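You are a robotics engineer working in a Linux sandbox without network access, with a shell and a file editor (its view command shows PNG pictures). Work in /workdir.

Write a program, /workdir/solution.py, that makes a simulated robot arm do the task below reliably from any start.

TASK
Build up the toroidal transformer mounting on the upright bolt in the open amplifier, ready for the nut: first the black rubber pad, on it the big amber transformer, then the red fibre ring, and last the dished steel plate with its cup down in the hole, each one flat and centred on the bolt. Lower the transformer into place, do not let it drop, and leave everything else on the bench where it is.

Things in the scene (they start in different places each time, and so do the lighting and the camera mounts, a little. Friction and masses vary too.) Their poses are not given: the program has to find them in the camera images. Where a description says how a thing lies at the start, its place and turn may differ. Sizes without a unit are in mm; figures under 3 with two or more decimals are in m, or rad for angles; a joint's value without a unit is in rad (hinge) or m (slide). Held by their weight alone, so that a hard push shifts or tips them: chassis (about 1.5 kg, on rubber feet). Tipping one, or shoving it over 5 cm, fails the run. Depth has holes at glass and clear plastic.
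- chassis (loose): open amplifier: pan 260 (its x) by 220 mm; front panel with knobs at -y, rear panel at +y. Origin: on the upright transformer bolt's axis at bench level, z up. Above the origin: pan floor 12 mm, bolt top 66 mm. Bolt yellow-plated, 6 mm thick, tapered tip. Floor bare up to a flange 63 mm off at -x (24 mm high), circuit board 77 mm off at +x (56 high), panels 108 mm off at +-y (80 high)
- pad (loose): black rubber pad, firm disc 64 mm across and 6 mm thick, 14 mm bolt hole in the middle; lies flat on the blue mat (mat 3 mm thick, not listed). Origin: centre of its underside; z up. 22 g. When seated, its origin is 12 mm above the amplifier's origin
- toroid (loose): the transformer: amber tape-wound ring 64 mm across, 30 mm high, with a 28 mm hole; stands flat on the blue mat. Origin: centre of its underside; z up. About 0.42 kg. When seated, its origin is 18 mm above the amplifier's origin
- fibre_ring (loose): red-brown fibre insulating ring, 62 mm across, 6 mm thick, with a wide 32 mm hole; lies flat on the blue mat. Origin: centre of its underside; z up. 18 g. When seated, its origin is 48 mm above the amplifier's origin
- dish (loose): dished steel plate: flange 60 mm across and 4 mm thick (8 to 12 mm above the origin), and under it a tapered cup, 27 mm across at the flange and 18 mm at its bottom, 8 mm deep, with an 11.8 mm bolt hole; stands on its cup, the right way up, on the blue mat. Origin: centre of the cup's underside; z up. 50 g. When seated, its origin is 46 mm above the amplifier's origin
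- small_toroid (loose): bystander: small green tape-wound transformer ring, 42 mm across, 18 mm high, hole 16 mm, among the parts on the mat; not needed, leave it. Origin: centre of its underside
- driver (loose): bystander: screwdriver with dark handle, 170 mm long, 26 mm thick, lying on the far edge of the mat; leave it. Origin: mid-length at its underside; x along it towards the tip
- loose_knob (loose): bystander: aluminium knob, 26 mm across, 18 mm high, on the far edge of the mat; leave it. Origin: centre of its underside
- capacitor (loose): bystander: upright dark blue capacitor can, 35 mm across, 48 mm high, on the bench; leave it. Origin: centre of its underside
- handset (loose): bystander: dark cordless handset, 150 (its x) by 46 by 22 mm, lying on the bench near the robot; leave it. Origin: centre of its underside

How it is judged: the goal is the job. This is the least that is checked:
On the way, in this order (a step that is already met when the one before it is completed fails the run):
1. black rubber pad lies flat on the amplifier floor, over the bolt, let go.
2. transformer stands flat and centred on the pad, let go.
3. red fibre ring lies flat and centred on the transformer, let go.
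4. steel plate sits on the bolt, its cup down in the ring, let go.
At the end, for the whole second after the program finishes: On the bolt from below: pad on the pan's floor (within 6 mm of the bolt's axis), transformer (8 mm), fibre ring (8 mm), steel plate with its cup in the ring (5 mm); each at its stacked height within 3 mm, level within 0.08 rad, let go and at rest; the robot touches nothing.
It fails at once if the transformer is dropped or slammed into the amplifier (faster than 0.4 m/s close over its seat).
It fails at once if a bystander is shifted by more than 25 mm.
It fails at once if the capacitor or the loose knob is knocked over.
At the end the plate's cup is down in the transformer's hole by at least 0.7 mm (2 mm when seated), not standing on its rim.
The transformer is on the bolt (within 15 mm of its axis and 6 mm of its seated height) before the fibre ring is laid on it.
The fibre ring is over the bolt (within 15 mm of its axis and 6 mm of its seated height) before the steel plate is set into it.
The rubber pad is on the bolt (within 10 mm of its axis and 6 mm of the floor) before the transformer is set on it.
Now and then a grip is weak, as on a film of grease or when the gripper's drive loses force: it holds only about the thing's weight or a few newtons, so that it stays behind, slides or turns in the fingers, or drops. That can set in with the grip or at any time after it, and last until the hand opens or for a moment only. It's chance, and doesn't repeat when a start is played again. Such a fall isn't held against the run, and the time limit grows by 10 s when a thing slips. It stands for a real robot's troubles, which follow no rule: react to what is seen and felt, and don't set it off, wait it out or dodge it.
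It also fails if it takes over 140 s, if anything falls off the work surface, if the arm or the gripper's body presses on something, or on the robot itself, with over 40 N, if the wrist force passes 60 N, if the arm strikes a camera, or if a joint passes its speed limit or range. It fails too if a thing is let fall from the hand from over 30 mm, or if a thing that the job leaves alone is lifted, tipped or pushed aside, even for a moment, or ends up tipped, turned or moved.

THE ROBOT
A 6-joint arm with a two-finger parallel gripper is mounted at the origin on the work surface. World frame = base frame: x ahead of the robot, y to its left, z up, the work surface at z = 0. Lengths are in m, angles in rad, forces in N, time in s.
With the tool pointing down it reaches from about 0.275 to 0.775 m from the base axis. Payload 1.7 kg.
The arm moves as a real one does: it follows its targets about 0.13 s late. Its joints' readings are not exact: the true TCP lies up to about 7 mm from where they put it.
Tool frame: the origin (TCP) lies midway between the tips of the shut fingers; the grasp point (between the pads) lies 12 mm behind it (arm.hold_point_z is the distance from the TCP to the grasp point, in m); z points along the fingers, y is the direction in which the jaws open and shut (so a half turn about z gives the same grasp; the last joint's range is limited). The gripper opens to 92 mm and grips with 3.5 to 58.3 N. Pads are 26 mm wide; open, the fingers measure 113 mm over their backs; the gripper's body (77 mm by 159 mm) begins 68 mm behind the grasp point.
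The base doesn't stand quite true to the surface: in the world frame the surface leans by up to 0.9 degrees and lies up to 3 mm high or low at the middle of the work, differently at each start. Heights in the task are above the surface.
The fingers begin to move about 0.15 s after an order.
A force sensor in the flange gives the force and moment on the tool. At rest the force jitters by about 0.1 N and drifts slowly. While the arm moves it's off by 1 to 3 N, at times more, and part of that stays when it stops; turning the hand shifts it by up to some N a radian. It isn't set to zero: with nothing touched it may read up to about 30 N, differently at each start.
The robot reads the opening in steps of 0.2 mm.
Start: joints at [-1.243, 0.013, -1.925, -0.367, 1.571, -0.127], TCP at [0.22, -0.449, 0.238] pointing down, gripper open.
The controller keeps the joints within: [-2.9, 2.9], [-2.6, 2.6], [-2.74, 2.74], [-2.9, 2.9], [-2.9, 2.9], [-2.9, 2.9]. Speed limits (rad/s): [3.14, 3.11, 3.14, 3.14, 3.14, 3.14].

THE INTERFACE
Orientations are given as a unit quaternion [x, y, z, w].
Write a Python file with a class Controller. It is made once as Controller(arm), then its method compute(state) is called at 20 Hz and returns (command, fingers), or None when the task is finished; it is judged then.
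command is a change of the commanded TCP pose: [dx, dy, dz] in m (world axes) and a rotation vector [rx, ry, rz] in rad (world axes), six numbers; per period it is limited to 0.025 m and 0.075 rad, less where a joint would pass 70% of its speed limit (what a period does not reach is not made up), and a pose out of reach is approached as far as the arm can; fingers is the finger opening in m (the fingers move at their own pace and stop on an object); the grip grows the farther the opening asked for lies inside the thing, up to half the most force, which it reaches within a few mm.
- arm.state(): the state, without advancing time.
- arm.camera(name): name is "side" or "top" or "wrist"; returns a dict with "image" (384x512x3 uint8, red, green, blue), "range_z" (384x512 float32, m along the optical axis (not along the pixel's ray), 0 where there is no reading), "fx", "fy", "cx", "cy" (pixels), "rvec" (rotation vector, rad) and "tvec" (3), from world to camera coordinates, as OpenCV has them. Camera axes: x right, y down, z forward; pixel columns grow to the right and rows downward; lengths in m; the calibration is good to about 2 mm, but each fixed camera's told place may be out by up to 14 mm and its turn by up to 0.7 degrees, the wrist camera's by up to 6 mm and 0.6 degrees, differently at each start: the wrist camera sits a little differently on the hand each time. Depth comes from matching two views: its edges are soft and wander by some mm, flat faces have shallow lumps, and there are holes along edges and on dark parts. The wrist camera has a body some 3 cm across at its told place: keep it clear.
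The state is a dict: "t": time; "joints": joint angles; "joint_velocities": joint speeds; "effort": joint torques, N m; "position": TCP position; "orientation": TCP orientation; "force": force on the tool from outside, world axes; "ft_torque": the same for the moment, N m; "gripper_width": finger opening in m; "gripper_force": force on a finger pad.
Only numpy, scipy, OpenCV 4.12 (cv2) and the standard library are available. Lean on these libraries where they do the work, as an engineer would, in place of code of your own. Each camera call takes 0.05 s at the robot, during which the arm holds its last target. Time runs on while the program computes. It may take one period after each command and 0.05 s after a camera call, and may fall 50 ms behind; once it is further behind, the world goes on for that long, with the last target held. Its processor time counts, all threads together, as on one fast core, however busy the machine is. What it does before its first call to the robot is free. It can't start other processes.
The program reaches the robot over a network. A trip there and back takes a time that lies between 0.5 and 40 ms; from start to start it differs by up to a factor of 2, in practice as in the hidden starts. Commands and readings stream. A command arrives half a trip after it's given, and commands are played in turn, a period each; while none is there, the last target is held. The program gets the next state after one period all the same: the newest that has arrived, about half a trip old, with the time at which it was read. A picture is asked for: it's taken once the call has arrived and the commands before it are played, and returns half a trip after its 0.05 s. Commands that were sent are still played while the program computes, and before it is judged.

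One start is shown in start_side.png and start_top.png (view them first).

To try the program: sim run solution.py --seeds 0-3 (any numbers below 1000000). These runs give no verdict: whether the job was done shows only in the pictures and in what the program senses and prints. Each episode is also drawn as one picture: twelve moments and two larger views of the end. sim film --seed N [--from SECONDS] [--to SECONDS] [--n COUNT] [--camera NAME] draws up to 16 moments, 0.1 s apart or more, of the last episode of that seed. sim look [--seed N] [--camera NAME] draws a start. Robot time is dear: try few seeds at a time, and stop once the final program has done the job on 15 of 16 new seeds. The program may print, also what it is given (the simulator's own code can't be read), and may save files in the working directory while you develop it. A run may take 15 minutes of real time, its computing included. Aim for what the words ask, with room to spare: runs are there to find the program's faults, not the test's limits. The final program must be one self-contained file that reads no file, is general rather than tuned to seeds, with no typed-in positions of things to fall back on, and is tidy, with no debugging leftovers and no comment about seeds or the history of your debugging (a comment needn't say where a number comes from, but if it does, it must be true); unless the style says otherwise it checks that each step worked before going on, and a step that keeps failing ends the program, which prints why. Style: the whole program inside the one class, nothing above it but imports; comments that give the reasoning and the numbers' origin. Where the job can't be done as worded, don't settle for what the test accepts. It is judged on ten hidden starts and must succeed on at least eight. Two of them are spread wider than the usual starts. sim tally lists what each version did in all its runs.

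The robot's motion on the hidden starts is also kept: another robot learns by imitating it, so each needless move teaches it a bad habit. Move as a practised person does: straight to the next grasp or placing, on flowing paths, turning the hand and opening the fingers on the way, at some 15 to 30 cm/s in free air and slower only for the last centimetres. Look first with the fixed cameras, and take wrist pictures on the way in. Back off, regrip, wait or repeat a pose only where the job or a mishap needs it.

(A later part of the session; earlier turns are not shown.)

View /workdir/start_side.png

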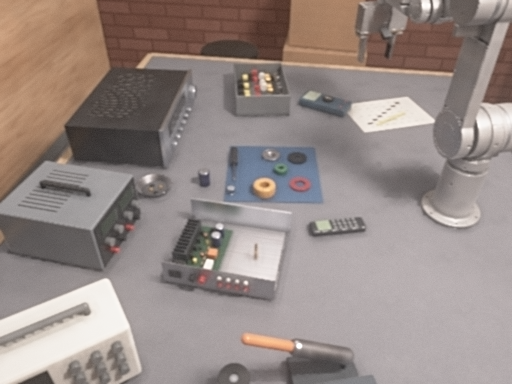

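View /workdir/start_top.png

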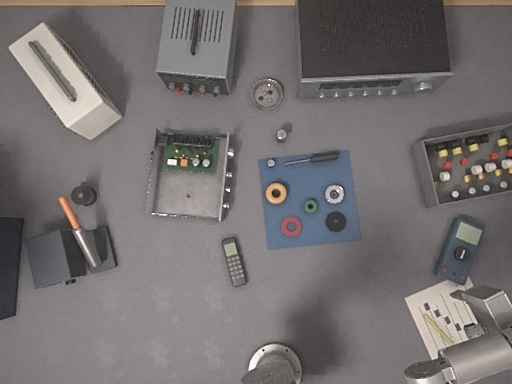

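```bash
cd /workdir; cat > solution.py <<'E'
from collections import deque
from types import SimpleNamespace

import cv2
import numpy as np
from scipy.optimize import least_squares
from scipy.spatial.transform import Rotation


class Controller:
    """Stacks pad, transformer, fibre ring and steel plate on the amplifier's bolt.

    The top camera gives a map good to a few cm. The holes leave only 3 to 4 mm
    round the bolt, so all fine aiming is done with the wrist camera: it is set
    true on the fingers it sees, and it measures the bolt and the part in the
    hand alike, so that what error remains is common to both and cancels.

    The job is a generator that yields one command a period. A pose is
    [x, y, z, lean about x, lean about y, yaw] of the downward-pointing tool.
    Units are m, rad, N and s.
    """

    class Mishap(Exception):
        """A step did not work; the text says why."""

    DT = 0.05
    Z = np.array([0.0, 0.0, 1.0])
    TRIES = 5               # mishaps with one part before giving up

    # Heights above the bench, from the task.
    MAT, FLOOR, BOLT_TOP, PANEL = 0.003, 0.012, 0.066, 0.080
    BOLT_RADIUS = 0.003
    CRUISE = PANEL + 0.038  # room for the bench's lean and for a part that has slid

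    # The hand, from the task: half sizes, a finger's thickness, the body's start.
    PAD_HALF, FINGER, BODY_HALF, BODY_BACK = 0.013, 0.0105, (0.0385, 0.0795), 0.0795
    OPENING = 0.078         # 7 mm a side round the widest part
    # Marks on the fingers in the tool frame, measured in wrist depth pictures: the
    # faces turned to the camera, and the ledge at the pads' upper end (its height
    # checked by touching the bench).
    FINGER_FRONT, PAD_LEDGE = 0.0125, -0.0505

    SPEED, ACCEL = 0.28, 0.8
    TURN_SPEED = 1.3        # below the 1.5 rad/s that a command can carry
    LANDING_ACCEL = 0.25    # the arm overshot 1.5 mm at 2 m/s^2; the tips have 1 mm
    THREAD_SPEED = 0.035    # while a hole passes over the bolt's tip
    LAG_TICKS = 5           # from a command to its effect in the readings, as measured
    REACH = (0.33, 0.79)    # near the bench the elbow's limit sets the inner bound
    WRIST_RANGE = 2.5       # yaw either side of the arm's heading; the joint has 2.9
    BUMP = 7.0              # twice the force sensor's error in motion

    def __init__(self, arm):
        self.arm = arm
        # Sizes from the task. face: top face above the part's underside. rim, bore:
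        # radius, then the depths below the face between which that wall is upright.
        # bite: fingertips below the face; it keeps them 1 to 2 mm off the mat, and
        # level with the plate's flange, under which the wider ring lies.
        # squeeze: opening asked inside the part. The light parts are held gently,
        # to give way rather than push if they meet the bolt.
        # play: offset accepted when seated, well inside what the task allows.
        keys = "name face seat rim bore bite squeeze play".split()
        rows = [
            ("pad", .006, .012, (.032, 0, .006), (.007, 0, .006), .0042, .002, .0045),
            ("transformer", .030, .018, (.032, .0045, .025), (.014, .0045, .025),
             .026, .008, .004),
            ("ring", .006, .048, (.031, 0, .006), (.016, 0, .006), .0042, .002, .004),
            ("plate", .012, .046, (.030, .0005, .003), (.014, 0, 0), .0035, .002, .004),
        ]
        self.parts = [SimpleNamespace(**dict(zip(keys, row)), centre=None, normal=self.Z,
                                      home=None, lost=False, mishaps=0) for row in rows]
        self.stacked = 0            # parts in place
        self.bolt = None            # the bolt's axis at bench level
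        self.bolt_seen = False      # by the wrist camera, since the last mishap
        self.map_tied = False       # the top camera's map is shifted into the arm's frame
        self.up = self.Z            # the bench's normal as the wrist camera sees it
        self.held = None            # the part in the hand
        self.velocity = np.zeros(6)
        self.forces = deque(maxlen=10)
        self.job = self.run()

    def compute(self, state):
        self.state = state
        self.forces.append(state["force"])
        command = next(self.job, None)
        return None if command is None else (command, self.fingers)

    # ------------------------------------------------------------------ the job

    def run(self):
        self.pose = self.read_pose(0.0)
        self.fingers = self.OPENING
        try:
            self.map_bench()
            self.calibrate_wrist()
        except self.Mishap as why:
            print(f"Stopped: {why}")
            return
        while self.stacked < len(self.parts):
            part = self.parts[self.stacked]
            try:
                if part.lost:
                    yield from self.recover(part)
                    continue
                if self.held is None:
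                    yield from self.pick(part)
                else:
                    yield from self.sight_bolt()
                yield from self.place(part)
                yield from self.check_placed(part)
                self.stacked += 1
            except self.Mishap as why:
                part.mishaps += 1
                self.bolt_seen = False
                print(f"{self.state['t']:.1f} s, {part.name}: {why}")
                yield from self.brake()
                if part.mishaps >= self.TRIES:
                    print(f"Stopped: the {part.name} failed {self.TRIES} times")
                    return
        print("Done: all four parts were seen seated on the bolt")

    def pick(self, part):
        """Reach for the part, correcting the aim on the way in, and grip its rim."""
        yaw, _ = self.best_yaw(part, self.mapped_obstacles(part), wanted=0.010)
        looks = 0

        def aim(left):
            nonlocal looks
            # Further off than 25 mm a finger may hide the part.
            if self.aimed or self.off_goal() > (0.008 if looks else 0.025):
                return
            looks += 1
            view = self.wrist_view()
            found = self.find_part(view, part, part.centre, 0.05)
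            if found is None:
                if looks >= 3:
                    part.lost = True
                    raise self.Mishap("not where it was last seen")
                return
            moved = found.centre - part.centre
            if not self.map_tied:
                self.tie_map(moved)
            self.note_lying(view, part, found)
            around = self.seen_obstacles(view, part)
            yaw, room = self.best_yaw(part, around, wanted=0.003, keep=self.goal[5])
            if room <= 0:
                self.fingers = 2 * part.rim[0] + 0.006
            self.goal = self.grasp_pose(part, yaw)
            self.aimed = np.linalg.norm(moved[:2]) < 0.010 or looks >= 3

        # Until the map is tied it may be 30 mm out, and the hand over a taller part.
        gate = part.bite + (0.014 if self.map_tied else 0.05)
        yield from self.travel(self.grasp_pose(part, yaw), aim, gate)
        part.lost = True            # from here on the fingers may have moved it
        yield from self.grip(part)
        part.lost, self.held = False, part
        if part.home is None:
            part.home = self.pose.copy()

    def grip(self, part):
        """Close on the part; a grip that feels weak is opened and taken afresh."""
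        size = 2 * part.rim[0]
        for _ in range(2):
            self.fingers = size - part.squeeze
            firm = 0
            for _ in range(24):
                yield from self.hold(1)
                firm = firm + 1 if self.state["gripper_force"] > 6.0 else 0
                if firm >= 3:
                    if abs(self.state["gripper_width"] - size) > 0.003:
                        raise self.Mishap("the fingers closed on the wrong width")
                    self.pose = self.read_pose(self.pose[5])
                    return
            yield from self.release(size + 0.008)
        raise self.Mishap("no firm grip")

    def release(self, opening=OPENING):
        self.held, self.fingers = None, opening
        for _ in range(20):
            yield from self.hold(1)
            if self.state["gripper_width"] > opening - 0.004:
                return

    def place(self, part):
        """Carry the part over, thread it on the bolt, set it down and let go."""
        self.in_hand = np.array([0, 0, -part.bite]), -self.Z
        to_tip = self.BOLT_TOP - part.seat
        height_checked = askew = False

        def aim(left):
            nonlocal height_checked, askew
            # The held part hides the bolt from above, so the bolt is sighted 10 cm
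            # out. Heights are taken again overhead, where the camera's lean (1 mm
            # in 10 cm) no longer counts.
            if not self.aimed and self.off_goal() < 0.10:
                view = self.wrist_view()
                self.aimed = self.find_bolt(view) or self.bolt_seen or threaded
                if not self.aimed:
                    raise self.Mishap("the bolt was not in sight on the way in")
            elif self.aimed and not height_checked and left < 0.028:
                view = self.wrist_view()
                height_checked = True
                self.find_floor(view)
            else:
                return
            askew = not self.find_in_hand(view, part)
            if askew:
                raise self.Mishap("it has turned in the fingers")
            self.goal = self.seat_pose(part)

        threaded = self.on_bolt(part)
        try:
            if threaded:            # it only needs centring: no need to take it off
                yield from self.travel(self.seat_pose(part), aim, gate=0.004, hop=0.006)
            else:
                yield from self.travel(self.seat_pose(part), aim, gate=to_tip + 0.005,
                                       slow=(to_tip - 0.005, to_tip + 0.002))
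        except self.Mishap:
            if askew:
                yield from self.put_back(part)
            raise
        if part.name == "transformer":
            yield from self.feel_seat()
        yield from self.release()

    def feel_seat(self):
        """Sink at 3 mm/s until the pad bears half the transformer's 4 N.

        The arm measured some 20 N/mm stiff, so with its lag this presses 15 N at most.
        """
        for tick in range(self.LAG_TICKS + 20):
            if self.state["force"][2] - self.free_force[2] > 2.5:
                return
            sink = 0.003 * self.DT * (tick >= self.LAG_TICKS - 2)
            yield self.command(self.pose - [0, 0, sink, 0, 0, 0])

    def check_placed(self, part):
        """Look at the part just let go; after the last, draw the hand clear first."""
        part.centre, part.lost = self.seated_centre(part), True
        if part is self.parts[-1]:
            yield from self.travel(self.pose + [0, 0, 0.06, 0, 0, 0])
            yield from self.hold(self.LAG_TICKS)
        view = self.wrist_view()
        found = self.find_part(view, part, part.centre, 0.03)
        if self.stacked == 0:
            self.find_bolt(view)    # its best view: close up, against the black pad
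        if found is None or not self.is_seated(part, found):
            raise self.Mishap("not seen flat and centred after letting go")
        part.centre, part.lost = found.centre, False

    # ----------------------------------------------------------------- mishaps

    def recover(self, part):
        """Find a part that got away: from here, from above, then with the top camera."""
        yield from self.release()
        for step in ("here", "above", "map"):
            if step == "map":
                spot, score = self.survey()[0][part.name]
                part.centre = spot + self.map_shift if score > 0.5 else self.bolt
            if step != "here":
                # From 0.2 m the wrist camera takes in some 0.5 by 0.3 m.
                yield from self.travel(self.look_pose(part.centre, self.pose[5], 0.03, 0.20))
                yield from self.hold(self.LAG_TICKS)
            view = self.wrist_view()
            found = self.find_part(view, part, part.centre, 0.25, least=0.65)
            if found is not None:
                break
        else:
            raise self.Mishap("not found lying anywhere in sight")
        if found.cup_up:
            raise self.Mishap("it lies upside down, and this hand cannot turn it over")
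        self.note_lying(view, part, found)
        part.lost = False
        if not self.find_bolt(view) and not self.on_bolt(part):
            return
        if self.is_seated(part, found):
            yield from self.check_placed(part)
            self.stacked += 1
        elif self.stacked and not self.on_bolt(part):
            # The fall may have knocked the part below out of place.
            below = self.parts[self.stacked - 1]
            found = self.find_part(view, below, below.centre, 0.03, least=0.8)
            if found is not None and not self.is_seated(below, found):
                self.note_lying(view, below, found)
                self.stacked -= 1

    def sight_bolt(self):
        """Back off with the part in hand until the camera is over the bolt."""
        yield from self.travel(self.look_pose(self.bolt, self.place_yaw, 0.06, self.CRUISE))
        yield from self.hold(self.LAG_TICKS)

    def put_back(self, part):
        """Lay a part that hangs askew on the mat where it came from, to grip it anew."""
        yield from self.brake()
        # However it has turned, it hangs no lower than its radius.
        yield from self.travel(part.home + [0, 0, part.rim[0], 0, 0, 0], gate=0.01)
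        while (self.pose[2] > part.home[2] + 0.006
               and self.state["force"][2] - self.free_force[2] < 3.0):
            yield self.command(self.pose - [0, 0, 0.012 * self.DT, 0, 0, 0])
        part.centre, part.lost = part.home[:3].copy(), True
        yield from self.release()

    # ---------------------------------------------------------------- geometry

    @staticmethod
    def rotation(pose):
        return (Rotation.from_rotvec([pose[3], pose[4], 0])
                * Rotation.from_euler("xz", [np.pi, pose[5]]))

    @staticmethod
    def lean(normal):
        """The turn about x and y that takes the vertical to this normal."""
        return np.array([-normal[1], normal[0]]) / np.sinc(np.arccos(min(normal[2], 1)) / np.pi)

    def face_axes(self, normal):
        return Rotation.from_rotvec([*self.lean(normal), 0]).as_matrix()

    def as_pose(self, position, rotation, near_yaw):
        normal = -rotation.apply(self.Z)
        x_axis = rotation.apply([1, 0, 0]) @ self.face_axes(normal)
        yaw = np.unwrap([near_yaw, np.arctan2(x_axis[1], x_axis[0])])[1]
        return np.r_[position, self.lean(normal), yaw]

    def read_pose(self, near_yaw):
        return self.as_pose(self.state["position"],
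                            Rotation.from_quat(self.state["orientation"]), near_yaw)

    def off_goal(self):
        return np.linalg.norm(self.state["position"][:2] - self.goal[:2])

    def grasp_pose(self, part, yaw):
        tilt = np.sqrt(max(1 - (part.normal @ self.up) ** 2, 0))
        if tilt > 0.6:
            part.lost = True
            raise self.Mishap("it stands too steeply to be gripped")
        return np.r_[part.centre - part.bite * part.normal, self.lean(part.normal), yaw]

    def look_pose(self, spot, yaw, back, height):
        """A pose within reach with the spot `back` ahead of the fingers, under the camera."""
        place = spot[:2] - back * np.array([np.cos(yaw), np.sin(yaw)])
        radius, heading = np.linalg.norm(place), np.arctan2(place[1], place[0])
        place *= np.clip(radius, self.REACH[0] + 0.01, self.REACH[1] - 0.05) / radius
        yaw = np.clip(yaw, heading - self.WRIST_RANGE, heading + self.WRIST_RANGE)
        return np.r_[place, self.bolt[2] + height, self.lean(self.up), yaw]

    def seated_centre(self, part):
        return self.bolt + (part.seat + part.face) * self.up

    def stack_top(self):
        below = self.parts[self.stacked - 1]
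        return below.seat + below.face if self.stacked else self.FLOOR

    def seat_pose(self, part):
        """The pose that seats the part as it now lies in the hand."""
        centre, normal = self.in_hand
        turn = self.rotation([0, 0, 0, *self.lean(self.up), self.place_yaw])
        turn = turn * Rotation.align_vectors([-self.Z], [normal])[0]
        tips = self.seated_centre(part) - turn.apply(centre)
        # The fingertips' corners stay half a mm above whatever the part is laid on.
        corner = abs(self.up @ turn.as_matrix())[:2] @ [self.PAD_HALF, part.rim[0] + 0.005]
        gap = (tips - self.bolt) @ self.up - corner - self.stack_top()
        return self.as_pose(tips + max(0.0005 - gap, 0) * self.up, turn, self.place_yaw)

    def on_bolt(self, part):
        x, y, z = (part.centre - self.bolt) @ self.face_axes(self.up)
        return np.hypot(x, y) < part.bore[0] and z - part.face < self.BOLT_TOP - 0.008

    def is_seated(self, part, found):
        """Within two thirds of the task's 3 mm in height and 3/4 of its 0.08 rad."""
        x, y, z = (found.centre - self.seated_centre(part)) @ self.face_axes(self.up)
        return (np.hypot(x, y) < part.play and abs(z) < 0.002
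                and found.normal @ self.up > np.cos(0.06))

    def mapped_obstacles(self, part):
        """Points of the map that stand on the mat, less the parts, plus the others' rims."""
        points = self.relief
        angles = np.linspace(0, 2 * np.pi, 90)
        circle = np.c_[np.cos(angles), np.sin(angles), 0 * angles]
        rims = [other.centre + other.rim[0] * circle for other in self.parts if other is not part]
        points = np.vstack([points + self.map_shift, *rims])
        return points + 0.006 * self.Z      # soft depth shows thin things too low

    def seen_obstacles(self, view, part):
        points = view.points[::2, ::2][view.scene[::2, ::2]]
        local = (points - part.centre) @ self.face_axes(part.normal)
        return points[np.hypot(local[:, 0], local[:, 1]) > part.rim[0] + 0.005]

    def best_yaw(self, part, obstacles, wanted, keep=None):
        """The yaw with the least turning that leaves `wanted` room round the hand.

        Returns the yaw and the room it leaves.
        """
        heading = np.arctan2(part.centre[1], part.centre[0])
        ends = (self.place_yaw, self.pose[5]) if keep is None else (keep, keep)
        yaws = ends[0] + np.radians(np.arange(-150, 151, 6))
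        yaws = yaws[abs(yaws - heading) < self.WRIST_RANGE]
        local = (obstacles - part.centre) @ self.face_axes(part.normal)
        radius, height = np.hypot(local[:, 0], local[:, 1]), local[:, 2] + part.bite
        fingers = (self.PAD_HALF, self.OPENING / 2 + self.FINGER)
        gaps = [np.full((len(yaws), 3), wanted)]
        cos, sin = np.cos(yaws)[:, None], np.sin(yaws)[:, None]
        for half, above in ((fingers, 0.002), (self.BODY_HALF, self.BODY_BACK - 0.003)):
            x, y, _ = local[(height > above) & (radius < np.hypot(*half) + wanted)].T
            gaps.append(np.maximum(abs(x * cos + y * sin) - half[0],
                                   abs(y * cos - x * sin) - half[1]))
        room = np.partition(np.hstack(gaps), 2, axis=1)[:, 2]   # two strays don't count
        # A mm of missing room weighs as much as 0.4 rad of turning.
        cost = abs(yaws - ends[0]) + 0.9 * abs(yaws - ends[1]) + 400 * (wanted - room)
        return yaws[cost.argmin()], room[cost.argmin()]

    # ------------------------------------------------------------------ motion

    def command(self, pose):
        turn = (self.rotation(pose) * self.rotation(self.pose).inv()).as_rotvec()
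        step = pose - self.pose
        self.pose, self.velocity = pose, step / self.DT
        return np.r_[step[:3], turn]

    def hold(self, ticks):
        for _ in range(ticks):
            yield self.command(self.pose)

    def brake(self):
        """Come smoothly to rest, and take up the pose that the arm really has."""
        ticks = int(np.linalg.norm(self.velocity[:3]) / (2 * self.ACCEL * self.DT)) + 1
        for step in np.linspace(self.velocity * self.DT, 0, ticks + 1)[1:]:
            yield self.command(self.pose + step)
        yield from self.hold(self.LAG_TICKS)

    def clear_height(self, spot):
        """The height below which the hand only moves up or down at this spot."""
        off_bolt = np.linalg.norm(spot[:2] - self.bolt[:2])
        near = np.linalg.norm((self.relief + self.map_shift)[:, :2] - spot[:2], axis=1) < 0.075
        if off_bolt < 0.03:
            return self.bolt[2] + self.BOLT_TOP + 0.010
        if off_bolt < 0.17 or np.any(self.relief[near, 2] > 0.04):
            return self.bolt[2] + self.PANEL + 0.015
        return self.map_shift[2] + 0.045    # over the transformer on its mat

    def route(self, goal, gate, hop):
        """Poses 1 mm apart that lead up, over and down to the goal, corners rounded."""
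        start, end = self.pose[:3], goal[:3]
        axis = -self.rotation(goal).apply(self.Z)
        if hop:
            lift, drop, top = start[2] + hop, hop, -np.inf
        elif np.linalg.norm(end[:2] - start[:2]) < 0.02 and self.held is None:
            lift, drop, top = start[2], gate, -np.inf
        else:
            lift = max(start[2], self.clear_height(start))
            drop = max(gate, self.clear_height(end) - end[2])
            top = self.bolt[2] + self.CRUISE + (0 if self.map_tied else 0.03)
        risen, poised = np.r_[start[:2], lift], end + drop * axis
        top = max(top, poised[2])
        first, last = np.r_[start[:2], max(top, lift)], np.r_[poised[:2], top]
        ramp = (last - first) * min(0.5, 0.09 / (np.linalg.norm(last - first) + 1e-9))
        t = np.linspace(0, 1, 120)[:, None]

        def bend(a, b, c):
            return (1 - t) ** 2 * a + 2 * t * (1 - t) * b + t ** 2 * c

        def along(points):
            return np.r_[0, np.cumsum(np.linalg.norm(np.diff(points, axis=0), axis=1) + 1e-9)]

        over = np.vstack([bend(risen, first, first + ramp),
                          np.linspace(first + ramp, last - ramp, 120),
                          bend(last - ramp, last, poised)])
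        # Bow outwards where the straight line would pass too near the base.
        radius = np.linalg.norm(over[:, :2], axis=1)
        short = min(self.REACH[0] + 0.02, radius[0], radius[-1]) - radius.min()
        if short > 0.001:
            share = along(over[:, :2]) / along(over[:, :2])[-1]
            over[:, :2] *= (1 + short * 4 * share * (1 - share) / radius)[:, None]
        # The hand has done its turning before it starts down.
        share = np.clip(along(over) / along(over)[-1] / 0.85, 0, 1)[:, None]
        angles = self.pose[3:] + (goal - self.pose)[3:] * share ** 2 * (3 - 2 * share)
        poses = np.vstack([self.pose, np.hstack([over, angles]), goal])
        length = along(poses * [1, 1, 1, .05, .05, .05])    # the fingers' radius
        marks = np.linspace(0, length[-1], int(length[-1] / 0.001) + 3)
        return marks, np.column_stack([np.interp(marks, length, c) for c in poses.T])

    def speed_limits(self, marks, poses, landing, slow):
        """The fastest speed at each mark from which all that follows can be slowed for."""
        left = marks[-1] - marks
        rate = np.gradient(poses, marks, axis=0)
        curvature = np.linalg.norm(np.gradient(rate[:, :3], marks, axis=0), axis=1)
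        swing = np.gradient(np.arctan2(poses[:, 1], poses[:, 0]), marks)
        turning = np.maximum(np.linalg.norm(rate[:, 3:], axis=1), 0.75 * abs(rate[:, 5] - swing))
        limit = np.clip(np.sqrt(1.5 * self.ACCEL / (curvature + 1e-6)), 0.03, self.SPEED)
        limit = np.minimum(limit, self.TURN_SPEED / (turning + 1e-6))
        limit = np.minimum(limit, np.sqrt(2 * (self.LANDING_ACCEL if landing else self.ACCEL) * left))
        if slow:
            zone = (left > slow[0]) & (left < slow[1])
            limit[zone] = np.minimum(limit[zone], self.THREAD_SPEED)
        energy = np.minimum.accumulate((limit ** 2 + 2 * self.ACCEL * marks)[::-1])[::-1]
        return np.sqrt(np.maximum(energy - 2 * self.ACCEL * marks, 0))

    def travel(self, goal, aim=None, gate=0.0, slow=None, hop=0.0):
        """Move to the goal in one sweep.

        aim(left) is called each period with the way left. It may move self.goal,
        which is blended in on the move, and sets self.aimed. The last `gate` of
        the way is entered only once aimed and in line. `slow` is a span of the
        way left to be taken at threading speed; `hop` limits the lift.
        """
        if not self.REACH[0] - 0.01 < np.linalg.norm(goal[:2]) < self.REACH[1]:
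            raise self.Mishap("out of the arm's reach")
        marks, poses = self.route(goal, gate, hop)
        limits = self.speed_limits(marks, poses, gate > 0, slow)
        self.goal, self.aimed = goal, aim is None
        self.free_force = np.median(self.forces, axis=0)
        shift, drift = np.zeros(6), np.zeros(6)
        drift_limit = np.array([0.1, 0.1, 0.1, 0.5, 0.5, 1.0])
        done = speed = 0.0
        while True:
            left = marks[-1] - done
            self.feel(landing=left < gate + 0.02 and done > 0.005, leaving=done < 0.08)
            if aim:
                aim(left)
            error = self.goal - goal - shift
            if left <= 0 and np.max(abs(error) / drift_limit) < 0.002:
                return
            need = np.max(abs(error) / drift_limit)     # time the correction takes
            drift += 0.6 * (error / max(need, 0.14) - drift)
            shift += drift * self.DT
            allowed = np.interp(done + speed * self.DT / 2, marks, limits)
            to_gate = max(left - gate, 0)
            if not self.aimed:
                allowed = min(allowed, np.sqrt(2 * self.ACCEL * to_gate), to_gate / self.DT)
            elif need > 0.015:
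                allowed = min(allowed, to_gate / (need + 0.1))
            speed = min(speed + self.ACCEL * self.DT, allowed)
            done = min(done + speed * self.DT, marks[-1]) if left > 0.0002 else marks[-1]
            yield self.command(np.array([np.interp(done, marks, c) for c in poses.T]) + shift)

    def feel(self, landing, leaving):
        """Watch the grip and the wrist force while moving."""
        part = self.held
        if (part is not None and self.state["gripper_force"] < 1.0
                and self.state["gripper_width"] < 2 * part.rim[0] - 0.0012):
            part.centre, part.lost, self.held = self.state["position"].copy(), True, None
            raise self.Mishap("it slipped out of the fingers")
        push = np.linalg.norm(self.state["force"] - self.free_force)
        if push > self.BUMP and (landing or not leaving):
            # The target has run ahead of the arm: take it back at once.
            yield_to = self.read_pose(self.pose[5]) + [0, 0, 0.002, 0, 0, 0]
            self.retreat = yield_to
            raise self.Mishap(f"bumped into something with {push:.0f} N")
        if not landing:
            self.free_force = np.median(self.forces, axis=0)

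    # ------------------------------------------------------------------ vision

    @staticmethod
    def camera_points(picture, depth):
        columns = ((np.arange(depth.shape[1]) - picture["cx"]) / picture["fx"]).astype("f4")
        rows = ((np.arange(depth.shape[0]) - picture["cy"]) / picture["fy"]).astype("f4")
        return cv2.merge([depth * columns, depth * rows[:, None], depth])

    @staticmethod
    def told_mount(picture):
        """The camera's axes (as columns) and place in the world, as told."""
        axes = cv2.Rodrigues(np.asarray(picture["rvec"], float))[0].T
        return axes, -axes @ picture["tvec"]

    @staticmethod
    def filled(depth):
        """Depth with its holes filled from the farthest neighbour."""
        for size in (3, 9):
            depth = np.where(depth > 0, depth, cv2.dilate(depth, np.ones((size, size))))
        return depth

    @staticmethod
    def fit_plane(points, bands):
        """z = a x + b y + c, refitted to the points within each narrowing band."""
        terms = np.c_[points[:, :2], np.ones(len(points))]
        plane = np.array([0, 0, np.median(points[:, 2])])
        for band in bands:
            near = abs(terms @ plane - points[:, 2]) < band
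            if near.sum() > 20:
                plane = np.linalg.lstsq(terms[near], points[near, 2], rcond=None)[0]
        return plane, np.r_[-plane[:2], 1] / np.linalg.norm([*plane[:2], 1]), near.mean()

    @staticmethod
    def ring_mean(image, inner, outer):
        """The mean over a ring (radii in pixels) about each pixel."""
        span = np.arange(-int(outer) - 1, int(outer) + 2)
        radius = np.hypot(span, span[:, None])
        ring = np.clip(outer - radius + 0.5, 0, 1) * np.clip(radius - inner + 1, 0, 1)
        return cv2.filter2D(image.astype("f4"), -1, (ring / ring.sum()).astype("f4"),
                            borderType=cv2.BORDER_CONSTANT)

    def disc_score(self, mask, part, pixel):
        """1 where the mask covers a ring like the part's face and nothing round it."""
        return (self.ring_mean(mask, 0.018 / pixel, (part.rim[0] - 0.002) / pixel)
                - self.ring_mean(mask, (part.rim[0] + 0.003) / pixel, (part.rim[0] + 0.010) / pixel))

    @staticmethod
    def coloured_like(name, colour):
        """Pixels of a thing's colour. The colours are relative to the grey bench.

        The bounds lie about midway between the things as seen in both cameras.
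        """
        red, green, blue = np.moveaxis(colour, -1, 0)
        total = red + green + blue + 1e-3
        if name == "mat":
            return blue - red > 0.06 * total
        if name == "bolt":
            return red - blue > 0.05 * total
        if name == "transformer":
            return (red - blue > 0.10 * total) & (green - blue > 0.05 * total)
        if name == "ring":
            return (red - green > 0.08 * total) & (green - blue < 0.05 * total)
        grey = (abs(red - blue) < 0.07 * total) & (abs(red - green) < 0.06 * total)
        return grey & (total < 2.4 if name == "pad" else total > 1.9)

    def survey(self):
        """From the top camera: each thing's place with a score, and the bench's relief."""
        picture = self.arm.camera("top")
        depth = self.filled(picture["range_z"])
        axes, eye = self.told_mount(picture)
        points = cv2.transform(self.camera_points(picture, depth), np.c_[axes, eye])
        x, y, z = cv2.split(points)
        radius = cv2.magnitude(x, y)
        work = (radius > 0.25) & (radius < 0.82) & (x > 0.1) & (depth > 0)
        bench = self.fit_plane(points[work][::11], (.03, .015, .008, .004, .003))[0]
        height = cv2.blur((z - bench[0] * x - bench[1] * y - bench[2]).astype("f4"), (3, 3))
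        pixel = np.median(depth[work]) / picture["fx"]
        image = picture["image"].astype("f4")
        colour = image / np.median(image[work & (abs(height) < 0.003)][::11], axis=0)

        def best(score, above):
            row, column = np.unravel_index(np.where(work, score, -1).argmax(), score.shape)
            ray = points[row, column] - eye
            level = bench @ [*points[row, column, :2], 1] + above
            return np.r_[(eye + ray * (level - eye[2]) / ray[2])[:2], above], score[row, column]

        spots = {}
        on_mat = self.ring_mean(self.coloured_like("mat", colour), 0.038 / pixel, 0.05 / pixel)
        # Heights here are good to about 5 mm.
        spans = {"pad": (.002, .016), "transformer": (.015, .05),
                 "ring": (0, .025), "plate": (.006, .021)}
        for part in self.parts:
            low, high = spans[part.name]
            mask = self.coloured_like(part.name, colour) & (height > low) & (height < high)
            score = self.disc_score(mask, part, pixel) * (1 + 0.5 * on_mat)
            spots[part.name] = best(score, self.MAT + part.face)
        # The bolt is the one small yellow bump amid bare floor.
        floor = self.ring_mean(abs(height - self.FLOOR) < 0.005, 0.02 / pixel, 0.05 / pixel)
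        cue = height / 0.01 + (colour[..., 0] - colour[..., 2]) / 0.1
        bump = self.ring_mean(cue, 0, 0.006 / pixel) - self.ring_mean(cue, 0.014 / pixel, 0.024 / pixel)
        spots["bolt"] = best(bump * (floor > 0.85), (self.FLOOR + self.BOLT_TOP) / 2)
        # Nothing on the bench reaches 0.2 m; what does is the arm.
        standing = (height > 0.008) & (height < 0.2) & (radius < 0.95) & (depth > 0)
        return spots, np.c_[points[standing][:, :2], height[standing]]

    def map_bench(self):
        spots, self.relief = self.survey()
        for name, (_, score) in spots.items():
            if score < 0.4:
                raise self.Mishap(f"the top camera does not show the {name}")
        self.bolt, self.map_shift = spots["bolt"][0] * [1, 1, 0], np.zeros(3)
        for part in self.parts:
            part.centre = spots[part.name][0]
            apart = np.linalg.norm(self.relief[:, :2] - part.centre[:2], axis=1)
            self.relief = self.relief[apart > part.rim[0] + 0.005 + part.face / 4]
        # All four are placed at one yaw, so the arm's errors are the same each time.
        # With the camera leading within 0.7 rad, the bolt shows ahead of the load.
        way = self.bolt - np.mean([part.centre for part in self.parts], axis=0)
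        course = np.arctan2(way[1], way[0])
        self.place_yaw = np.clip(np.arctan2(self.bolt[1], self.bolt[0]), course - 0.7, course + 0.7)

    def tie_map(self, shift):
        """The top camera's error is nearly the same for everything it has mapped."""
        self.map_tied, self.map_shift, self.bolt = True, shift, self.bolt + shift
        for part in self.parts:
            part.centre = part.centre + shift

    def calibrate_wrist(self):
        """Find how far the wrist camera is from its told place, by the fingers it sees."""
        picture = self.arm.camera("wrist")
        depth = picture["range_z"]
        tool = Rotation.from_quat(self.state["orientation"]).as_matrix()
        axes, eye = self.told_mount(picture)
        self.mount = tool.T @ axes, tool.T @ (eye - self.state["position"])
        points = cv2.transform(self.camera_points(picture, depth), np.c_[self.mount])
        on_bench = (depth > 0) & (abs(points[..., 2] - self.state["position"][2]) < 0.02)
        self.bench_colour = np.median(picture["image"][on_bench][::11], axis=0).astype("f4")

        # Use the fingers' flat middle stretch, away from their soft outline.
        hand = ((depth > 0) & (points[..., 2] < 0.01)).astype("u1")
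        inside = cv2.erode(cv2.morphologyEx(hand, cv2.MORPH_CLOSE, np.ones((9, 9))), np.ones((5, 5)))
        x, y, z = points[((inside & hand) > 0) & (abs(points[..., 2] + 0.044) < 0.034)
                         & (abs(points[..., 0]) < 0.025)].astype(float).T
        if len(x) < 1000:
            raise self.Mishap("the wrist camera does not show the fingers")
        half, front = self.state["gripper_width"] / 2, np.percentile(x, 85)
        inner = (x < front - 0.004) & (x > front - 0.020)

        def misfit(guess):
            # The inner faces: the pads, and above the ledge the fingers, which
            # measure 2.7 mm further out.
            middle, slope, gap, ledge = guess
            behind = 0.0027 * (1 - np.tanh((z[inner] - ledge) / 0.001)) / 2
            return middle + slope * z[inner] + np.sign(y[inner]) * (gap + behind) - y[inner]

        middle, slope, gap, ledge = least_squares(
            misfit, [0, 0, half, self.PAD_LEDGE], loss="soft_l1", f_scale=0.0002,
            x_scale=[0.001, 0.02, 0.001, 0.002], ftol=1e-5).x
        facing = (abs(abs(y - middle - slope * z) - half - 0.006) < 0.002) & (x > front - 0.003)
        self.mount_fix = np.array([self.FINGER_FRONT - np.median(x[facing]),
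                                   -middle - slope * self.PAD_LEDGE / 2, self.PAD_LEDGE - ledge])
        if not np.all(abs(self.mount_fix) < 0.012) or abs(gap - half) > 0.002:
            raise self.Mishap("the fingers are not where the wrist camera should see them")

    def wrist_view(self):
        """A wrist picture with a world point for each pixel and the tool's pose at the time."""
        picture = self.arm.camera("wrist")
        axes, eye = self.told_mount(picture)
        tool = axes @ self.mount[0].T
        tcp = eye - tool @ self.mount[1]
        eye = eye + tool @ self.mount_fix
        seen = self.camera_points(picture, cv2.medianBlur(self.filled(picture["range_z"]), 3))
        x, y, z = cv2.split(cv2.transform(seen, np.c_[self.mount[0], self.mount[1] + self.mount_fix]))
        fingers = (z < 0.004) & (abs(x) < 0.018) & (abs(y) > self.state["gripper_width"] / 2 - 0.001)
        hand = cv2.dilate((fingers | (z < -0.085)).astype("u1"), np.ones((11, 11)))
        return SimpleNamespace(
            colour=picture["image"] / self.bench_colour, eye=eye, axes=axes, tool=tool, tcp=tcp,
            points=cv2.transform(seen, np.c_[axes, eye]), scene=hand == 0,
            lens=np.array([[picture["fx"], 0, picture["cx"]],
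                           [0, picture["fy"], picture["cy"]], [0, 0, 1]]))

    @staticmethod
    def near(view, spot, reach):
        """Pixels of the scene within a square about the spot."""
        low, high = (*(spot[:2] - reach), -1.0), (*(spot[:2] + reach), 1.0)
        return view.scene & (cv2.inRange(view.points, low, high) > 0)

    @staticmethod
    def rectified(view, image, centre, axes, half, step):
        """The image as it lies on a plane: 2 half + 1 pixels of size `step` each way."""
        corner = centre - half * step * (axes[:, 0] + axes[:, 1])
        warp = view.lens @ view.axes.T @ np.c_[axes[:, :2] * step, corner - view.eye]
        return cv2.warpPerspective(image, warp, (2 * half + 1,) * 2, borderMode=cv2.BORDER_REPLICATE,
                                   flags=cv2.INTER_LINEAR | cv2.WARP_INVERSE_MAP)

    def find_part(self, view, part, guess, reach, least=0.5):
        """The centre and normal of the part's top face within `reach` of the guess, or None."""
        # Steel, rubber, shadow and glare are all grey, so the part must also stand
        # proud: above the heights left by an opening too wide to fit on it.
        z = np.ascontiguousarray(view.points[..., 2])
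        distance = max(view.eye[2] - guess[2], 0.13)
        square = np.ones((int(0.06 * view.lens[0, 0] / distance) | 1,) * 2, "u1")
        proud = z - cv2.morphologyEx(cv2.blur(z, (3, 3)), cv2.MORPH_OPEN, square) > 0.004
        chosen = proud & self.near(view, guess, reach + 0.045)
        points = view.points[chosen][self.coloured_like(part.name, view.colour[chosen])] - guess

        # Roughly: where those points, seen from above in 2 mm cells, form its ring.
        cell = 0.002
        half = int((reach + 0.045) / cell) + 2
        plan = np.zeros((2 * half + 1,) * 2, "u1")
        plan[tuple((np.rint(points[:, :2] / cell).astype(int) + half).T)] = 1
        score = self.disc_score(plan, part, cell)
        if score.max() < least:
            return None
        peak = np.unravel_index(cv2.blur(score, (3, 3)).argmax(), score.shape)
        offset = np.r_[(np.array(peak) - half) * cell, 0]
        points = points - offset
        radius = np.hypot(points[:, 0], points[:, 1])
        face = points[abs(radius - 0.023) < 0.004]      # flat on all four parts
        if len(face) < 100:
            return None
        plane, normal, flat = self.fit_plane(face, (.02, .008, .004, .002, .0015))
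        if flat < 0.6:
            return None
        middle = points[radius < 0.009]
        cup_up = (part.name == "plate" and len(middle) > 20
                  and np.median(middle @ normal) - plane[2] * normal[2] > 0.004)
        centre = self.fit_outline(view, part, guess + offset + plane[2] * self.Z, normal)
        return SimpleNamespace(centre=centre, normal=normal, cup_up=cup_up, score=score.max())

    def fit_outline(self, view, part, centre, normal):
        """Refine the centre on the colour edges, which unlike depth's do not wander."""
        step, half, play = 0.0003, 160, 14      # play: 4 mm each way
        axes = self.face_axes(normal)
        patch = cv2.GaussianBlur(self.rectified(view, view.colour, centre, axes, half, step), (0, 0), 1.5)
        slopes = [cv2.Sobel(patch, cv2.CV_32F, *order) for order in ((1, 0), (0, 1))]
        eye = (view.eye - centre) @ axes
        score = np.zeros((2 * play + 1,) * 2, "f4")
        for (radius, upper, lower), side, count in ((part.rim, 1, 60), (part.bore, -1, 24)):
            for angle in np.linspace(0, 2 * np.pi, count, endpoint=False):
                out = np.array([np.cos(angle), np.sin(angle)])
                # A wall that faces the camera is outlined by its foot, else by its top.
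                depth = lower if side * (eye[:2] @ out - radius) > 0 else upper
                spot = eye[:2] + (radius * out - eye[:2]) * eye[2] / (eye[2] + depth)
                column, row = np.clip(np.rint(spot / step).astype(int) + half, play, 2 * half - play)
                window = np.s_[row - play:row + play + 1, column - play:column + play + 1]
                edge = np.linalg.norm(out[0] * slopes[0][window] + out[1] * slopes[1][window], axis=2)
                score += edge / (edge + 0.5)    # no single glint or shadow outvotes the rest
        best = np.array(cv2.minMaxLoc(cv2.GaussianBlur(score, (0, 0), 1.5))[3])
        return centre + axes[:, :2] @ (best - play) * step

    def find_ground(self, view, spot, doubt):
        """The flat ground round a spot whose height is known to `doubt`: its rise and normal."""
        points = view.points[self.near(view, spot, 0.08)][::5] - spot
        points = points[(np.hypot(points[:, 0], points[:, 1]) > 0.038) & (abs(points[:, 2]) < doubt)]
        if len(points) < 300:
            return None
        plane, normal, flat = self.fit_plane(points, (.003, .002, .0012, .0012, .001))
        return (plane[2], normal) if flat > 0.4 and normal[2] > np.cos(0.05) else None

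    def note_lying(self, view, part, found):
        """Record where a part lies. If flat, the wider ground gives its lean more exactly."""
        ground = self.find_ground(view, found.centre - part.face * self.Z, 0.004)
        flat = found.normal @ self.up > np.cos(0.07)
        part.centre, part.normal = found.centre, found.normal
        if flat:
            part.normal = ground[1] if ground else self.up

    def find_in_hand(self, view, part):
        """Measure how the part lies in the hand; False if leaning the hand cannot level it."""
        found = self.find_part(view, part, view.tcp + view.tool @ self.in_hand[0], 0.02)
        if found is None:
            return False
        centre, normal = (found.centre - view.tcp) @ view.tool, found.normal @ view.tool
        # Under 0.04 rad is as likely the depth's lumps as a real turn.
        self.in_hand = centre, (normal if -normal[2] < np.cos(0.04) else -self.Z)
        return -normal[2] > np.cos(0.25) and centre[2] < 0.01

    def find_floor(self, view):
        ground = self.find_ground(view, self.bolt + self.FLOOR * self.up,
                                  0.005 if self.bolt_seen else 0.016)
        if ground:
            # Turn the axis about the bolt's middle, which is what was sighted.
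            middle = (self.FLOOR + self.BOLT_TOP) / 2
            self.bolt = self.bolt + ground[0] * self.Z + middle * (self.up - ground[1])
            self.up = ground[1]

    def find_bolt(self, view):
        """Update the bolt's place; False if it is not in sight."""
        self.find_floor(view)
        axes = self.face_axes(self.up)
        chosen = self.near(view, self.bolt, 0.04)
        points = (view.points[chosen][self.coloured_like("bolt", view.colour[chosen])] - self.bolt) @ axes
        low = max(self.stack_top() + 0.005, 0.04)
        tip = points[(points[:, 2] > low) & (points[:, 2] < self.BOLT_TOP + 0.005), :2]
        if len(tip) < 8:
            return False
        offset = np.median(tip, axis=0)
        if np.median(np.linalg.norm(tip - offset, axis=1)) > 2 * self.BOLT_RADIUS:
            return False
        rough = self.bolt + axes[:, :2] @ offset
        if self.stacked < 2:
            fine = self.fit_bolt(view, rough, axes)
            if fine is None:
                return False
            self.bolt = fine
        elif np.linalg.norm(offset) > 0.003:
            # Against amber only depth shows the bolt: enough to tell that it has moved.
            self.bolt = rough
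        self.bolt_seen = True
        return True

    def fit_bolt(self, view, bolt, axes):
        """Match the bolt's outline to the yellow in the picture; None if it fits badly."""
        step, half, play = 0.0002, 150, 25      # play: 5 mm each way
        level = (self.FLOOR + self.BOLT_TOP) / 2
        centre = bolt + level * self.up
        red, green, blue = cv2.split(self.rectified(view, view.colour, centre, axes, half, step))
        yellow = np.clip((red - blue) / (red + green + blue + 1.0), 0, 0.12)
        eye = (view.eye - centre) @ axes
        outline = np.zeros((2 * (half - play) + 1,) * 2, "u1")
        for height in np.linspace(self.stack_top(), self.BOLT_TOP, 55):
            scale = eye[2] / (eye[2] - height + level)
            spot = eye[:2] * (1 - scale) / step + half - play
            radius = min(self.BOLT_RADIUS, 0.0015 + (self.BOLT_TOP - height) / 2) * scale
            cv2.circle(outline, tuple(np.rint(spot).astype(int).tolist()), round(radius / step), 1, -1)
        match = cv2.matchTemplate(yellow, cv2.GaussianBlur(outline.astype("f4"), (0, 0), 3),
                                  cv2.TM_CCOEFF_NORMED)
        _, quality, _, best = cv2.minMaxLoc(match)
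        return bolt + axes[:, :2] @ (np.array(best) - play) * step if quality > 0.7 else None
E
python3 - <<'E'
s=open('/workdir/solution.py').read()
s=s.replace('''            yield_to = self.read_pose(self.pose[5]) + [0, 0, 0.002, 0, 0, 0]
            self.retreat = yield_to
''','''            back = self.read_pose(self.pose[5]) + [0, 0, 0.002, 0, 0, 0]
            ticks = int(np.linalg.norm((back - self.pose) / [.015, .015, .015, .06, .06, .06])) + 1
            for pose in np.linspace(self.pose, back, ticks + 1)[1:]:
                yield self.command(pose)
            yield from self.hold(1)
''').replace("            self.feel(landing","            yield from self.feel(landing")
s=s.replace('''Come smoothly to rest, and take up the pose that the arm really has.''','Come smoothly to rest.')
open('/workdir/solution.py','w').write(s)
E
cat > tail.py <<'E'

import pickle,time
Base=Controller
np.set_printoptions(precision=1,suppress=True,linewidth=200)
class Controller(Base):
    def __init__(s,arm):
        s.pics=[];s.log=[];s.txt=[]
        def cam(n):
            c=arm.camera(n);s.pics.append(dict(c,name=n,st=s.state,marks=[]));return c
        super().__init__(SimpleNamespace(camera=cam))
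    def say(s,*a): s.txt.append('%.2f '%s.state['t']+' '.join(map(str,a)))
    def compute(s,st):
        t=time.process_time()
        try: r=super().compute(st)
        except Exception:
            import traceback;print(traceback.format_exc());r=None
        if r is not None: r=s.meddle(r)
        s.log.append((st,s.pose.copy(),s.fingers,s.held and s.held.name,time.process_time()-t))
        if r is None or np.linalg.norm(st['force']-s.log[0][0]['force'])>45 or st['t']>139:
            k=abs(hash(float(s.pics[0]['tvec'][0])))%100000;print('key',k)
            pickle.dump((s.log,s.pics),open('d/run_%d.pkl'%k,'wb'));open('d/run_%d.txt'%k,'w').write('\n'.join(s.txt)+'\n')
        return r
    def meddle(s,r): return r
    def survey(s):
        r=super().survey();s.say('survey',{k:round(float(v[1]),2) for k,v in r[0].items()});return r
    def calibrate_wrist(s):
        super().calibrate_wrist();s.say('fix',s.mount_fix*1000,'yaw',s.place_yaw)
    def mark(s,v,c,n,r):
        a=np.linspace(0,6.28,24);P=c+r*np.c_[np.cos(a),np.sin(a)]@s.face_axes(n)[:,:2].T
        u=(P-v.eye)@v.axes@v.lens.T;s.pics[-1]['marks'].append(u[:,:2]/u[:,2:])
    def fit_outline(s,v,p,c,n):
        r=super().fit_outline(v,p,c,n);s.fo=(r-c)[:2]*1000;return r
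    def disc_score(s,*a):
        r=super().disc_score(*a);s.ds=round(float(r.max()),2);return r
    def find_part(s,v,p,g,*a,**k):
        f=super().find_part(v,p,g,*a,**k)
        if f is None: s.say('#%d'%(len(s.pics)-1),p.name,'NONE',s.ds)
        else: s.say('#%d'%(len(s.pics)-1),p.name,s.ds,'at',f.centre*1000,'d',(f.centre-g)*1000,'tool',(f.centre-v.tcp)@v.tool*1000,'n',(f.normal@v.tool)[:2]*57,'edge',s.fo);s.mark(v,f.centre,f.normal,p.rim[0]);s.mark(v,f.centre,f.normal,p.bore[0])
        return f
    def fit_bolt(s,v,b,a):
        r=super().fit_bolt(v,b,a);s.say('   fine-rough',r is not None and (r-b)*1000);return r
    def find_floor(s,v):
        b=s.bolt;super().find_floor(v);s.say('   floor',(s.bolt-b)*1000,s.up[:2]*57)
    def find_bolt(s,v,*a,**k):
        b=s.bolt;r=super().find_bolt(v,*a,**k);s.say('   bolt',r,s.bolt*1000,'d',(s.bolt-b)*1000);s.mark(v,s.bolt+.063*s.up,s.up,.003);return r
    def best_yaw(s,*a,**k):
        r=super().best_yaw(*a,**k);s.say('   yaw %.2f room %.1f'%(r[0],r[1]*1000));return r
    def is_seated(s,p,f):
        r=super().is_seated(p,f);print('%.1f'%s.state['t'],p.name,r,(f.centre-s.seated_centre(p))*1000,'tilt %.3f'%np.arccos(min(1,f.normal@s.up)));return r
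E
cat > go.sh <<'E'
cat solution.py tail.py $2 > dev.py; sim run dev.py --seeds $1 | grep -v -e drawn -e printed: | sed 's/(forces smoothed.*limit)//'
E
cat > show.py <<'E'
import sys,pickle,numpy as np,cv2
log,pics=pickle.load(open('d/run_%s.pkl'%sys.argv[1],'rb'))
sel=[int(a) for a in sys.argv[2:]];ims=[]
for i in sel or range(2,len(pics)):
    p=pics[i];im=cv2.resize(p['image'][...,::-1],None,fx=2,fy=2)
    for m in p['marks']:
        for u in m: cv2.circle(im,(int(round(u[0]*2+.5)),int(round(u[1]*2+.5))),1,(0,255,0),-1)
    im=cv2.resize(im,(768,576),interpolation=3) if sel else cv2.resize(im[100:660,280:840],(400,400),interpolation=3)
    cv2.putText(im,'%d t=%.1f'%(i,p['st']['t']),(5,20),0,.6,(0,255,255));ims.append(im)
n=2 if sel else 5
ims+=[ims[0]*0]*(-len(ims)%n)
cv2.imwrite('a.png',np.vstack([np.hstack(ims[i:i+n]) for i in range(0,len(ims),n)]))
E
cat > lg.py <<'E'
import sys,pickle,numpy as np
np.set_printoptions(precision=1,suppress=True,linewidth=200)
log,pics=pickle.load(open('d/run_%s.pkl'%sys.argv[1],'rb'))
for st,p,w,h,dt in log:
    if float(sys.argv[2])<=st['t']<=float(sys.argv[3]): print('%.2f'%st['t'],p[:3]*1000,st['position']*1000,'F',st['force']-log[0][0]['force'],'w %.1f %.1f g %.1f'%(w*1000,st['gripper_width']*1000,st['gripper_force']),h,int(dt*1000))
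E
sh go.sh 0; cat d/run_61976.txt; python3 show.py 61976
```

View /workdir/a.png

```text
seed 0: ran (21.69 s, 0.09 s of it while the program computed)
  peaks : {'wrist_N': 9.01, 'joint_speed': 0.29}
    4.6 s, pad: it slipped out of the fingers
    9.7 s, pad: bumped into something with 9 N
    13.1 s, pad: bumped into something with 8 N
    16.6 s, pad: bumped into something with 8 N
    20.1 s, pad: bumped into something with 8 N
    Stopped: the pad failed 5 times
    key 61976
1 run
0.00 survey {'pad': 1.36, 'transformer': 1.41, 'ring': 1.47, 'plate': 1.36, 'bolt': 2.29}
0.00 fix [ 2.8 -1.8  0.8] yaw -1.4181856491550129
0.00    yaw -1.42 room 10.0
2.79 #2 pad 1.0 at [540.6  79.8   8.6] d [-7.1 -1.7 -0.4] tool [ -9.6  -1.3 109.3] n [ 0.3 -0.6] edge [0.9 0.3]
2.79    yaw -1.42 room 3.0
5.28 #3 pad 0.97 at [541.7  80.3   8.8] d [1.4 0.1 0.3] tool [-0.3 -1.3 35.7] n [0.1 0.1] edge [-0.6  2.1]
5.28    floor [0. 0. 0.] [0. 0.]
5.28    bolt False [ 443.3 -220.3   -0.4] d [0. 0. 0.]
5.28    yaw -1.42 room 10.0
5.28 #4 pad 0.96 at [541.9  80.1   8.8] d [ 0.2 -0.2  0. ] tool [-0.1 -1.5 35.6] n [0.1 0.1] edge [-1.8  1.8]
5.28    yaw -1.42 room 3.0
7.99    floor [-0.2  0.4 -2. ] [ 0.4 -0.6]
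7.99    fine-rough [-1.8 -0.4  0. ]
7.99    bolt True [ 442.8 -216.9   -2.4] d [-0.5  3.4 -2. ]
7.99 #5 pad 0.85 at [ 470.6 -137.2  121.5] d [-0.3  1.4  0.4] tool [-1.4  0.1 -4.6] n [0. 0.] edge [-0.3 -0.6]
8.93    floor [-0.   0.1  0.2] [ 0.4 -0.8]
8.93 #6 pad 0.9 at [ 444.8 -218.    59.8] d [ 0.3 -0.3 -0.1] tool [-1.1 -0.2 -4.5] n [0.1 0.1] edge [ 0.3 -0.3]
11.21    floor [ 0.  -0.  -0.3] [ 0.4 -0.7]
11.21    fine-rough [-0.6  0.2  0. ]
11.21    bolt True [ 442.7 -216.3   -2.4] d [-0.   0.5 -0.3]
11.21 #7 pad 0.87 at [ 433.3 -156.9  119.7] d [0.  1.2 0.4] tool [-1.2 -0.2 -4.6] n [-0.   0.1] edge [0.  1.2]
12.39    floor [0.  0.  0.3] [ 0.3 -0.8]
12.39 #8 pad 0.93 at [ 444.8 -218.    58.5] d [ 0.  -0.1 -0. ] tool [-1.1 -0.2 -4.5] n [0.  0.1] edge [ 0.  -2.1]
14.68    floor [ 0.  -0.  -0.3] [ 0.3 -0.7]
14.68    fine-rough [-0.6  0.2  0. ]
14.68    bolt True [ 442.7 -216.3   -2.4] d [ 0.   0.  -0.3]
14.68 #9 pad 0.88 at [ 433.2 -156.2  119.7] d [-0.   1.4  0.4] tool [-1.4 -0.2 -4.6] n [-0. -0.] edge [-0.  -0.6]
15.86    floor [-0.   0.   0.3] [ 0.3 -0.8]
15.86 #10 pad 0.9 at [ 444.8 -218.2   58.5] d [ 0.  -0.3 -0. ] tool [-1.1 -0.2 -4.5] n [0.  0.1] edge [ 0.  -0.3]
18.14    floor [-0.  -0.1 -0.3] [ 0.4 -0.7]
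18.14    fine-rough [-0.2  0.2  0. ]
18.14    bolt True [ 442.7 -216.2   -2.4] d [-0.   0.  -0.3]
18.14 #11 pad 0.88 at [ 433.3 -156.1  119.7] d [-0.   1.4  0.4] tool [-1.4 -0.2 -4.6] n [-0.   0.1] edge [-0.  -0.6]
19.32    floor [0.  0.1 0.3] [ 0.3 -0.8]
19.32 #12 pad 0.87 at [ 444.8 -217.9   58.5] d [ 0.  -0.1 -0. ] tool [-1.3 -0.2 -4.5] n [-0.  0.] edge [ 0.  -2.1]
```

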